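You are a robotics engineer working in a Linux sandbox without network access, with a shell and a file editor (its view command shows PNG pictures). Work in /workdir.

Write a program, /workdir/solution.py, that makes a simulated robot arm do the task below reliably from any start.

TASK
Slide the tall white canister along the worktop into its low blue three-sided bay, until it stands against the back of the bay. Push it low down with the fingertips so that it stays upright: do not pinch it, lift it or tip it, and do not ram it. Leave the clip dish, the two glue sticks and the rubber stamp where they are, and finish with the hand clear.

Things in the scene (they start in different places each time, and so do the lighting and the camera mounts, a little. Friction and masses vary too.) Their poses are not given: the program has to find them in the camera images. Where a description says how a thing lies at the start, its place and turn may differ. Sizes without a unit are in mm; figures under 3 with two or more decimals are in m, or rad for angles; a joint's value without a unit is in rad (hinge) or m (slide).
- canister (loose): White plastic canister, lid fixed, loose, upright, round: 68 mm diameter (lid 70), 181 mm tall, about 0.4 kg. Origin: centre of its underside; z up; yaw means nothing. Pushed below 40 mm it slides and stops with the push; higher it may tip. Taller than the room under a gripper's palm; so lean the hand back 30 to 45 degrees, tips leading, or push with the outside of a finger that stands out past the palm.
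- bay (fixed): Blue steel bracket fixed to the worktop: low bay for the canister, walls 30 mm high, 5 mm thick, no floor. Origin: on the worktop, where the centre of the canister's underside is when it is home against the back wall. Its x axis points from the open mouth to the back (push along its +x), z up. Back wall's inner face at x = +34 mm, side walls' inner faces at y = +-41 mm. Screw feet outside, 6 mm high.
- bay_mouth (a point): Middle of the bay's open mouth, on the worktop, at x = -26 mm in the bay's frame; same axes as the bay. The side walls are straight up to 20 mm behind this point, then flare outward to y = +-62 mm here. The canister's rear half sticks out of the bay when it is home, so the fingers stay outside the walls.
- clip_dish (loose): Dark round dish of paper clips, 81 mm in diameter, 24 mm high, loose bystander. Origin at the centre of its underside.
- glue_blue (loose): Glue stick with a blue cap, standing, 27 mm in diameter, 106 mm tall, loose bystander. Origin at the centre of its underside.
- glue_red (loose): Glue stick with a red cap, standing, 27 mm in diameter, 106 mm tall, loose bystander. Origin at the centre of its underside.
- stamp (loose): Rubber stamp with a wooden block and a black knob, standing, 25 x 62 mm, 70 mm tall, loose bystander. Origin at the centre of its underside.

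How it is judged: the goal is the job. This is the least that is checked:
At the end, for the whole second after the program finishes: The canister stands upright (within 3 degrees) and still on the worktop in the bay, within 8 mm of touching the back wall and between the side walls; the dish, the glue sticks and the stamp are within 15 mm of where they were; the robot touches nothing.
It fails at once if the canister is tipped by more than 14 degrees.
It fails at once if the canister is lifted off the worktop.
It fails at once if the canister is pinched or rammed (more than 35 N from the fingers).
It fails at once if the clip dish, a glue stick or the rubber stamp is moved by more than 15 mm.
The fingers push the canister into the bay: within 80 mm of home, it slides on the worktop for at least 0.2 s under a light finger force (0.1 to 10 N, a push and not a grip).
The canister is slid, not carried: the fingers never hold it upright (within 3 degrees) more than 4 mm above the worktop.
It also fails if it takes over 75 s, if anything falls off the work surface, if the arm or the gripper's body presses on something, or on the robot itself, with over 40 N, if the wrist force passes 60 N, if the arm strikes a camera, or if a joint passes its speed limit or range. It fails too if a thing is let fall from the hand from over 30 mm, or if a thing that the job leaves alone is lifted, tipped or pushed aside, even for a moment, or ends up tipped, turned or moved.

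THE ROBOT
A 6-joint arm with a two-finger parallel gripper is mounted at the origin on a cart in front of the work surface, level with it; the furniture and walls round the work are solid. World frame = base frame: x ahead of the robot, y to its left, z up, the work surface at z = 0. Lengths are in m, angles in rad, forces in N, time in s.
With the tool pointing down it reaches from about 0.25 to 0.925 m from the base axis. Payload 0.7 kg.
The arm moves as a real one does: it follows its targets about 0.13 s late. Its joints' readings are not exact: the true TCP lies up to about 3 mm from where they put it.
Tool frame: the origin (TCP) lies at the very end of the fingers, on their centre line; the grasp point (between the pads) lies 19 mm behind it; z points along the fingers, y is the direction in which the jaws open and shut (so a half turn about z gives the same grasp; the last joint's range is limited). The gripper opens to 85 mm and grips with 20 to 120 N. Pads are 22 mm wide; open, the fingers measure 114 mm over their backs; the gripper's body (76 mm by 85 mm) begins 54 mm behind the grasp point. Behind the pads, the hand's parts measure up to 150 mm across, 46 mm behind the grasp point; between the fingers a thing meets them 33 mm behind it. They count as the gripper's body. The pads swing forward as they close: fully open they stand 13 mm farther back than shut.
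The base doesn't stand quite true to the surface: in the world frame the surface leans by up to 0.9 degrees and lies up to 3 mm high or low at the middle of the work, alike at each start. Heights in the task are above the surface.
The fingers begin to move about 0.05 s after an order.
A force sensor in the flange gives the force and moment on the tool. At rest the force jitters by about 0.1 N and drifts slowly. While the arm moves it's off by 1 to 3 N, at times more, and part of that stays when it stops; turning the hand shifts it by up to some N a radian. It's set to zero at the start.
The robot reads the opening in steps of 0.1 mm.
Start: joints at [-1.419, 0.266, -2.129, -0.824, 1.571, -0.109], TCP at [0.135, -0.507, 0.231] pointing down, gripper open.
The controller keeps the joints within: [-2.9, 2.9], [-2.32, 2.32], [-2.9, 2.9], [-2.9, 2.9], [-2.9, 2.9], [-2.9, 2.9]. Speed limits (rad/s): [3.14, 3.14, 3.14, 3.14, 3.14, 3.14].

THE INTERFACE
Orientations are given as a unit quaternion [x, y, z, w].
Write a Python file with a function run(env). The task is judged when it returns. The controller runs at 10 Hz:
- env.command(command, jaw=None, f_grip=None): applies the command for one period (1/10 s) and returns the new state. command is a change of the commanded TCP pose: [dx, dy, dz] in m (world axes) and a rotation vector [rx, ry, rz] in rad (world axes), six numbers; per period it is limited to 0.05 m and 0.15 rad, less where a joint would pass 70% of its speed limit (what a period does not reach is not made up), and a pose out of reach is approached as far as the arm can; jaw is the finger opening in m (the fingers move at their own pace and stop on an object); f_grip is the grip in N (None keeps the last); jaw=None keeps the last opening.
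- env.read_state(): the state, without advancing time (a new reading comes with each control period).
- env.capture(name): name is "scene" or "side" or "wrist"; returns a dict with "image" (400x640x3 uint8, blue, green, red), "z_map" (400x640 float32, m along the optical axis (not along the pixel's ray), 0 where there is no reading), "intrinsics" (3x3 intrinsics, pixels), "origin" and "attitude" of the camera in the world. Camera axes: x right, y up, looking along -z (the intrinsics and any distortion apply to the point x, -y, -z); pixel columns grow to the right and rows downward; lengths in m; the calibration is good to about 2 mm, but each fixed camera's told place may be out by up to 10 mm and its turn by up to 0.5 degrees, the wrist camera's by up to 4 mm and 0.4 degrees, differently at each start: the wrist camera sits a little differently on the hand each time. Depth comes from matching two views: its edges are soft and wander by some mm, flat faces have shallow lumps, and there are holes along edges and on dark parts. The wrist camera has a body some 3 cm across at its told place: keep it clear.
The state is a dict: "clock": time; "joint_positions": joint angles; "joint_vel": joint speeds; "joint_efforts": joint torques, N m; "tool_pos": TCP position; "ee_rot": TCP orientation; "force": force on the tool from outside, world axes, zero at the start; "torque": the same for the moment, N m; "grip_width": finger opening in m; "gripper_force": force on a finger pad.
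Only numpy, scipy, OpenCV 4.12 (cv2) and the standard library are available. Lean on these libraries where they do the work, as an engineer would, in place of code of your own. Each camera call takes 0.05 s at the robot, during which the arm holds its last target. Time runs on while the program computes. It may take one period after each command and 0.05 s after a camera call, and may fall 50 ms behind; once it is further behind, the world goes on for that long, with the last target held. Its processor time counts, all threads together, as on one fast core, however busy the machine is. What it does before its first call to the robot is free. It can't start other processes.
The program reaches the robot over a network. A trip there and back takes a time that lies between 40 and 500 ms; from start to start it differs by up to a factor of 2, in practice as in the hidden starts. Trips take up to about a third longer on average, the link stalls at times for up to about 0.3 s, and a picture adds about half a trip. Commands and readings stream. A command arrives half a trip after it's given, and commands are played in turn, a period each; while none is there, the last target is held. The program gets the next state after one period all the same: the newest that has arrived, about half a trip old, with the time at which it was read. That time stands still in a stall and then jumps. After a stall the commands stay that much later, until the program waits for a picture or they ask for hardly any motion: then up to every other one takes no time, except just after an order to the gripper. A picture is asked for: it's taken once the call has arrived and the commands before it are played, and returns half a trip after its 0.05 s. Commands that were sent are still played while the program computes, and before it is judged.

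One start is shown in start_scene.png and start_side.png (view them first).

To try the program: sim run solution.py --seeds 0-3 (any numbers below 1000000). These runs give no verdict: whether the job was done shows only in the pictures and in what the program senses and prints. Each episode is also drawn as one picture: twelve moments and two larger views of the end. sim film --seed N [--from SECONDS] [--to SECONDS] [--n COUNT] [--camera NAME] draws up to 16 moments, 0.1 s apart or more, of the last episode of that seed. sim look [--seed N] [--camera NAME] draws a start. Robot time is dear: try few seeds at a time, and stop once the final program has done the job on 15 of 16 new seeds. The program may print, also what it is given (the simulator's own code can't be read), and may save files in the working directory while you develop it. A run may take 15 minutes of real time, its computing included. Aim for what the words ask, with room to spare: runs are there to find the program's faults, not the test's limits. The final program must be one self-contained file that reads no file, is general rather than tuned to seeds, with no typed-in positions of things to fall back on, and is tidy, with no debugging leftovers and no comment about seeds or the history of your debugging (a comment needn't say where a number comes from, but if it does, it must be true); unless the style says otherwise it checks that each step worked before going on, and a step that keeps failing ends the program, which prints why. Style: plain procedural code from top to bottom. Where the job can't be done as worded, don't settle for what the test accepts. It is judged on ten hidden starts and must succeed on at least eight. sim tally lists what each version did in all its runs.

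View /workdir/start_scene.png

View /workdir/start_side.png

```bash
cd /workdir; ls -la; sim --help; sim run --help; sim look --help; sim film --help; python3 -V; nproc
```

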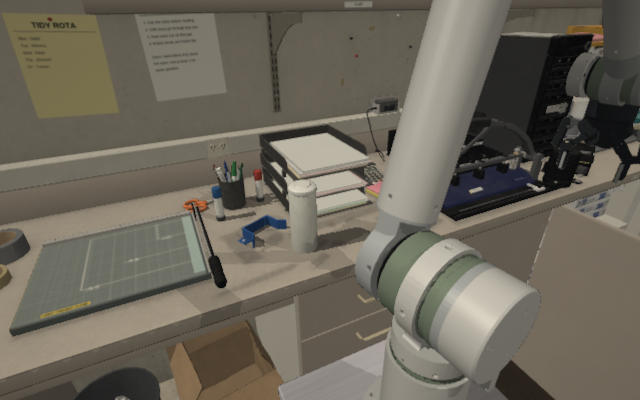

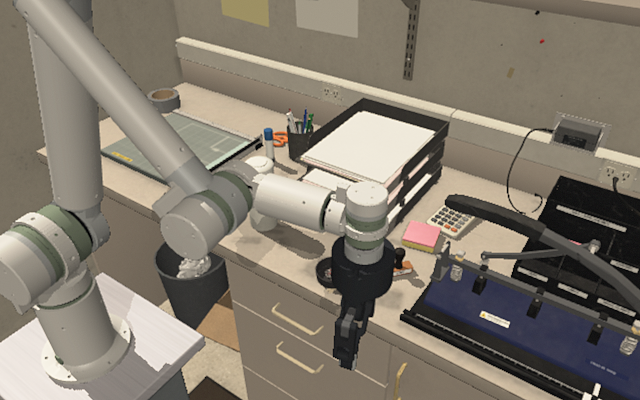

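```text
total 668
drwxr-xr-x  3 agent agent   4096 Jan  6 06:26 .
drwxr-xr-x 23 root  root    4096 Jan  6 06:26 ..
drwxr-xr-x  2 agent agent   4096 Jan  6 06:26 pics
-rw-r--r--  1 agent agent 288359 Jan  1  1970 start_scene.png
-rw-r--r--  1 agent agent 380501 Jan  1  1970 start_side.png
usage: sim [-h] {run,look,film,tally} ...

positional arguments:
  {run,look,film,tally}

options:
  -h, --help            show this help message and exit
usage: sim run [-h] [--seeds SEEDS] [--film] program

positional arguments:
  program

options:
  -h, --help     show this help message and exit
  --seeds SEEDS
  --film
usage: sim look [-h] [--seed SEED] [--camera CAMERA]

options:
  -h, --help       show this help message and exit
  --seed SEED
  --camera CAMERA
usage: sim film [-h] [--seed SEED] [--from START] [--to STOP] [--n N]
                [--camera CAMERA]

options:
  -h, --help       show this help message and exit
  --seed SEED
  --from START
  --to STOP
  --n N
  --camera CAMERA
Python 3.13.15
4
```

```bash
cd /workdir; for s in 1 2 3 4 5 6; do sim look --seed $s --camera scene; done; sim look --seed 1 --camera wrist; ls pics
```

```text
picture: /workdir/pics/look_1.png
picture: /workdir/pics/look_2.png
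picture: /workdir/pics/look_3.png
picture: /workdir/pics/look_4.png
picture: /workdir/pics/look_5.png
picture: /workdir/pics/look_6.png
picture: /workdir/pics/look_7.png
look_1.png
look_2.png
look_3.png
look_4.png
look_5.png
look_6.png
look_7.png
```

```bash
cd /workdir; python3 -c "
import cv2,numpy as np
im=[cv2.imread(f'pics/look_{i}.png') for i in range(1,8)]
print([i.shape for i in im])
cv2.imwrite('m.png',np.vstack([np.hstack(im[i:i+2]) for i in (0,2,4)]))"
```

View /workdir/m.png

View /workdir/pics/look_7.png

```text
[(400, 640, 3), (400, 640, 3), (400, 640, 3), (400, 640, 3), (400, 640, 3), (400, 640, 3), (400, 640, 3)]
```

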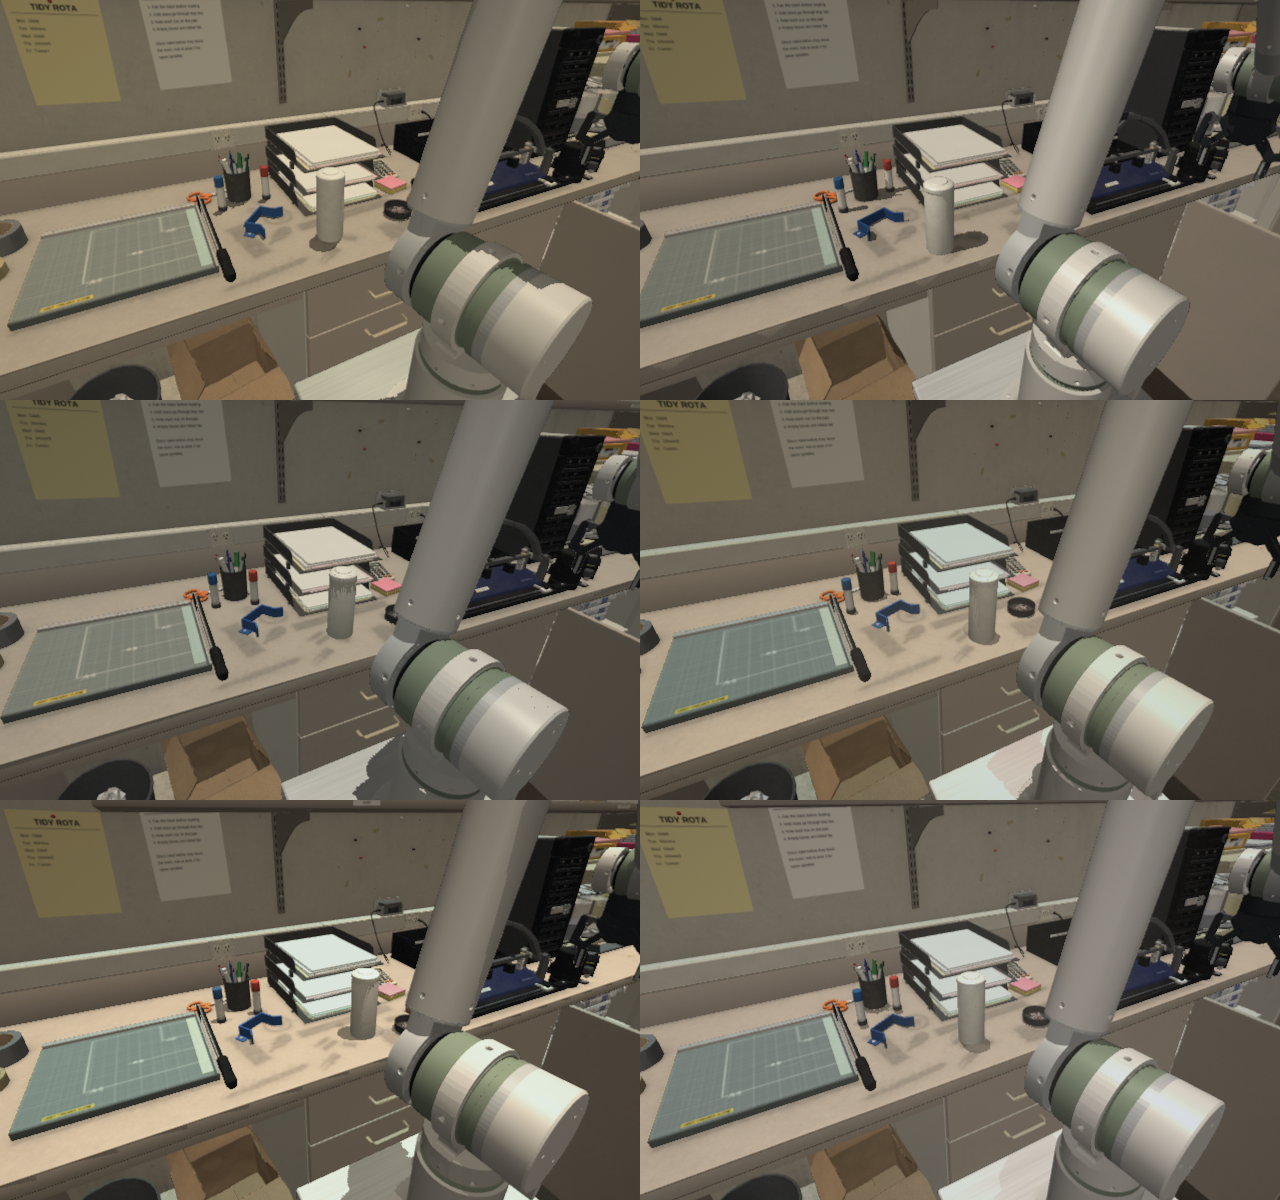

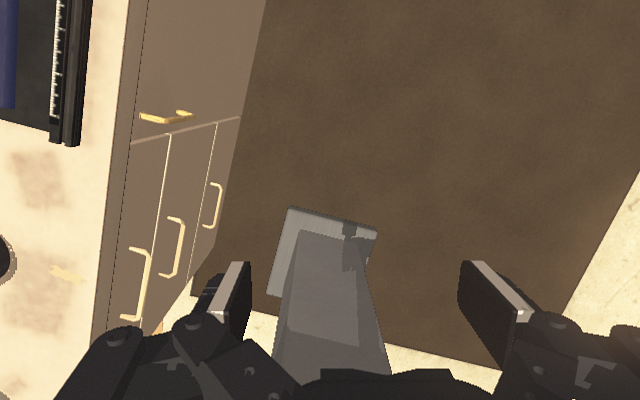

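```bash
cd /workdir; mkdir -p d; cat > p0.py <<'E'
import numpy as np,pickle,time,os
def run(env):
    s=env.read_state(); print(s)
    d={n:env.capture(n) for n in ("scene","side","wrist")}
    d['s']=s
    for n in ("scene","side","wrist"):
        print(n,{k:v for k,v in d[n].items() if k not in('image','z_map')})
    pickle.dump(d,open(f'd/start_{len(os.listdir("d"))}.pkl','wb'))
E
sim run p0.py --seeds 1; ls d
```

```text
seed 1: ran (2.21 s)
  peaks (forces smoothed over 0.04 s; joint_speed as a share of its limit): {'wrist_N': 0.02, 'joint_speed': 0.0}
  printed:
    {'clock': 0.0, 'joint_positions': array([-1.41910418,  0.26620528, -2.12906889, -0.82313767,  1.57079635,
           -0.10909851]), 'joint_vel': array([-0.00025118,  0.00028198, -0.00072283,  0.00019009,  0.00130697,
            0.00054328]), 'joint_efforts': array([ 1.42919514e-01, -2.14508692e+01,  9.22042243e+00, -2.52049425e+00,
            1.46446075e-02,  5.06070687e-03]), 'tool_pos': array([ 0.13531646, -0.50692905,  0.23079079]), 'ee_rot': array([ 7.93046021e-01, -6.09161357e-01, -4.83792478e-04, -4.63631082e-04]), 'force': array([0., 0., 0.]), 'torque': array([0.01212199, 0.00808086, 0.0045677 ]), 'gripper_force': 0.0, 'grip_width': 0.085436}
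    scene {'intrinsics': array([[348.12900349,   0.        , 319.78094651],
           [  0.        , 348.12900349, 198.85663107],
           [  0.        ,   0.        ,   1.        ]]), 'origin': array([-0.16808079,  0.26376261,  0.51683234]), 'attitude': array([-0.27245992,  0.42810849,  0.73037449, -0.45721091])}
    side {'intrinsics': array([[514.77916938,   0.        , 319.10511848],
           [  0.        , 514.77916938, 204.07553729],
           [  0.        ,   0.        ,   1.        ]]), 'origin': array([-0.26299988, -0.73803524,  0.83338566]), 'attitude': array([ 0.38924158, -0.20111846, -0.43007407,  0.78935331])}
    wrist {'intrinsics': array([[349.87806723,   0.        , 313.68744396],
           [  0.        , 349.87806723, 197.8074821 ],
           [  0.        ,   0.        ,   1.        ]]), 'origin': array([ 0.17152863, -0.56977088,  0.37408619]), 'attitude': array([ 0.01884831, -0.14147622,  0.98136231, -0.12867489])}
1 run
start_0.pkl
```

```bash
cd /workdir; cat > u.py <<'E'
import numpy as np,cv2,pickle
from scipy.spatial.transform import Rotation as Rot
np.set_printoptions(precision=4,suppress=True,linewidth=160)
def cloud(c):
    z=c['z_map'];K=c['intrinsics'];v,u=np.indices(z.shape)
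    p=np.stack([(u-K[0,2])/K[0,0]*z,-(v-K[1,2])/K[1,1]*z,-z],-1)
    return p@Rot.from_quat(c['attitude']).as_matrix().T+c['origin'],z>0
def top(cs,x=(0,.9),y=(-.6,.6),r=.001,zmax=.3):
    W=int((y[1]-y[0])/r);H=int((x[1]-x[0])/r)
    im=np.zeros((H,W,3),np.uint8);hm=im.copy()
    P=[];C=[]
    for c in cs:
        p,ok=cloud(c);ok&=(p[...,2]<zmax)&(p[...,2]>-.05);P.append(p[ok]);C.append(c['image'][ok])
    P=np.vstack(P);C=np.vstack(C);o=np.argsort(P[:,2]);P=P[o];C=C[o]
    cm=cv2.applyColorMap(np.clip((P[:,2]+.02)/.22*255,0,255).astype(np.uint8),cv2.COLORMAP_TURBO)[:,0]
    i=((x[1]-P[:,0])/r).astype(int);j=((y[1]-P[:,1])/r).astype(int)
    k=(i>=0)&(i<H-1)&(j>=0)&(j<W-1)
    for a in(0,1):
      for b in(0,1): im[i[k]+a,j[k]+b]=C[k];hm[i[k]+a,j[k]+b]=cm[k]
    for m in(im,hm):
      for g in np.arange(-1,1,.1):
        cv2.line(m,(0,int((x[1]-g)/r)),(W,int((x[1]-g)/r)),(90,90,90));cv2.line(m,(int((y[1]-g)/r),0),(int((y[1]-g)/r),H),(90,90,90))
        cv2.putText(m,f'{g:.1f}',(0,int((x[1]-g)/r)),0,.4,(255,255,255));cv2.putText(m,f'{g:.1f}',(int((y[1]-g)/r),12),0,.4,(255,255,255))
    return im,hm
E
python3 -c "
from u import *
d=pickle.load(open('d/start_0.pkl','rb'))
a,b=top([d['scene'],d['side']],x=(.15,.9))
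cv2.imwrite('m.png',np.vstack([a,b]))
s=d['s'];R=Rot.from_quat(s['ee_rot']);print(R.as_matrix())
print(R.inv().apply(d['wrist']['origin']-s['tool_pos']));print((R.inv()*Rot.from_quat(d['wrist']['attitude'])).as_matrix())
"
```

View /workdir/m.png

```text
[[ 0.2578 -0.9662 -0.0002]
 [-0.9662 -0.2578  0.0013]
 [-0.0013 -0.0001 -1.    ]]
[ 0.0699 -0.0188 -0.1434]
[[ 0.      0.9596  0.2813]
 [ 1.      0.0002 -0.0007]
 [-0.0007  0.2813 -0.9596]]
```

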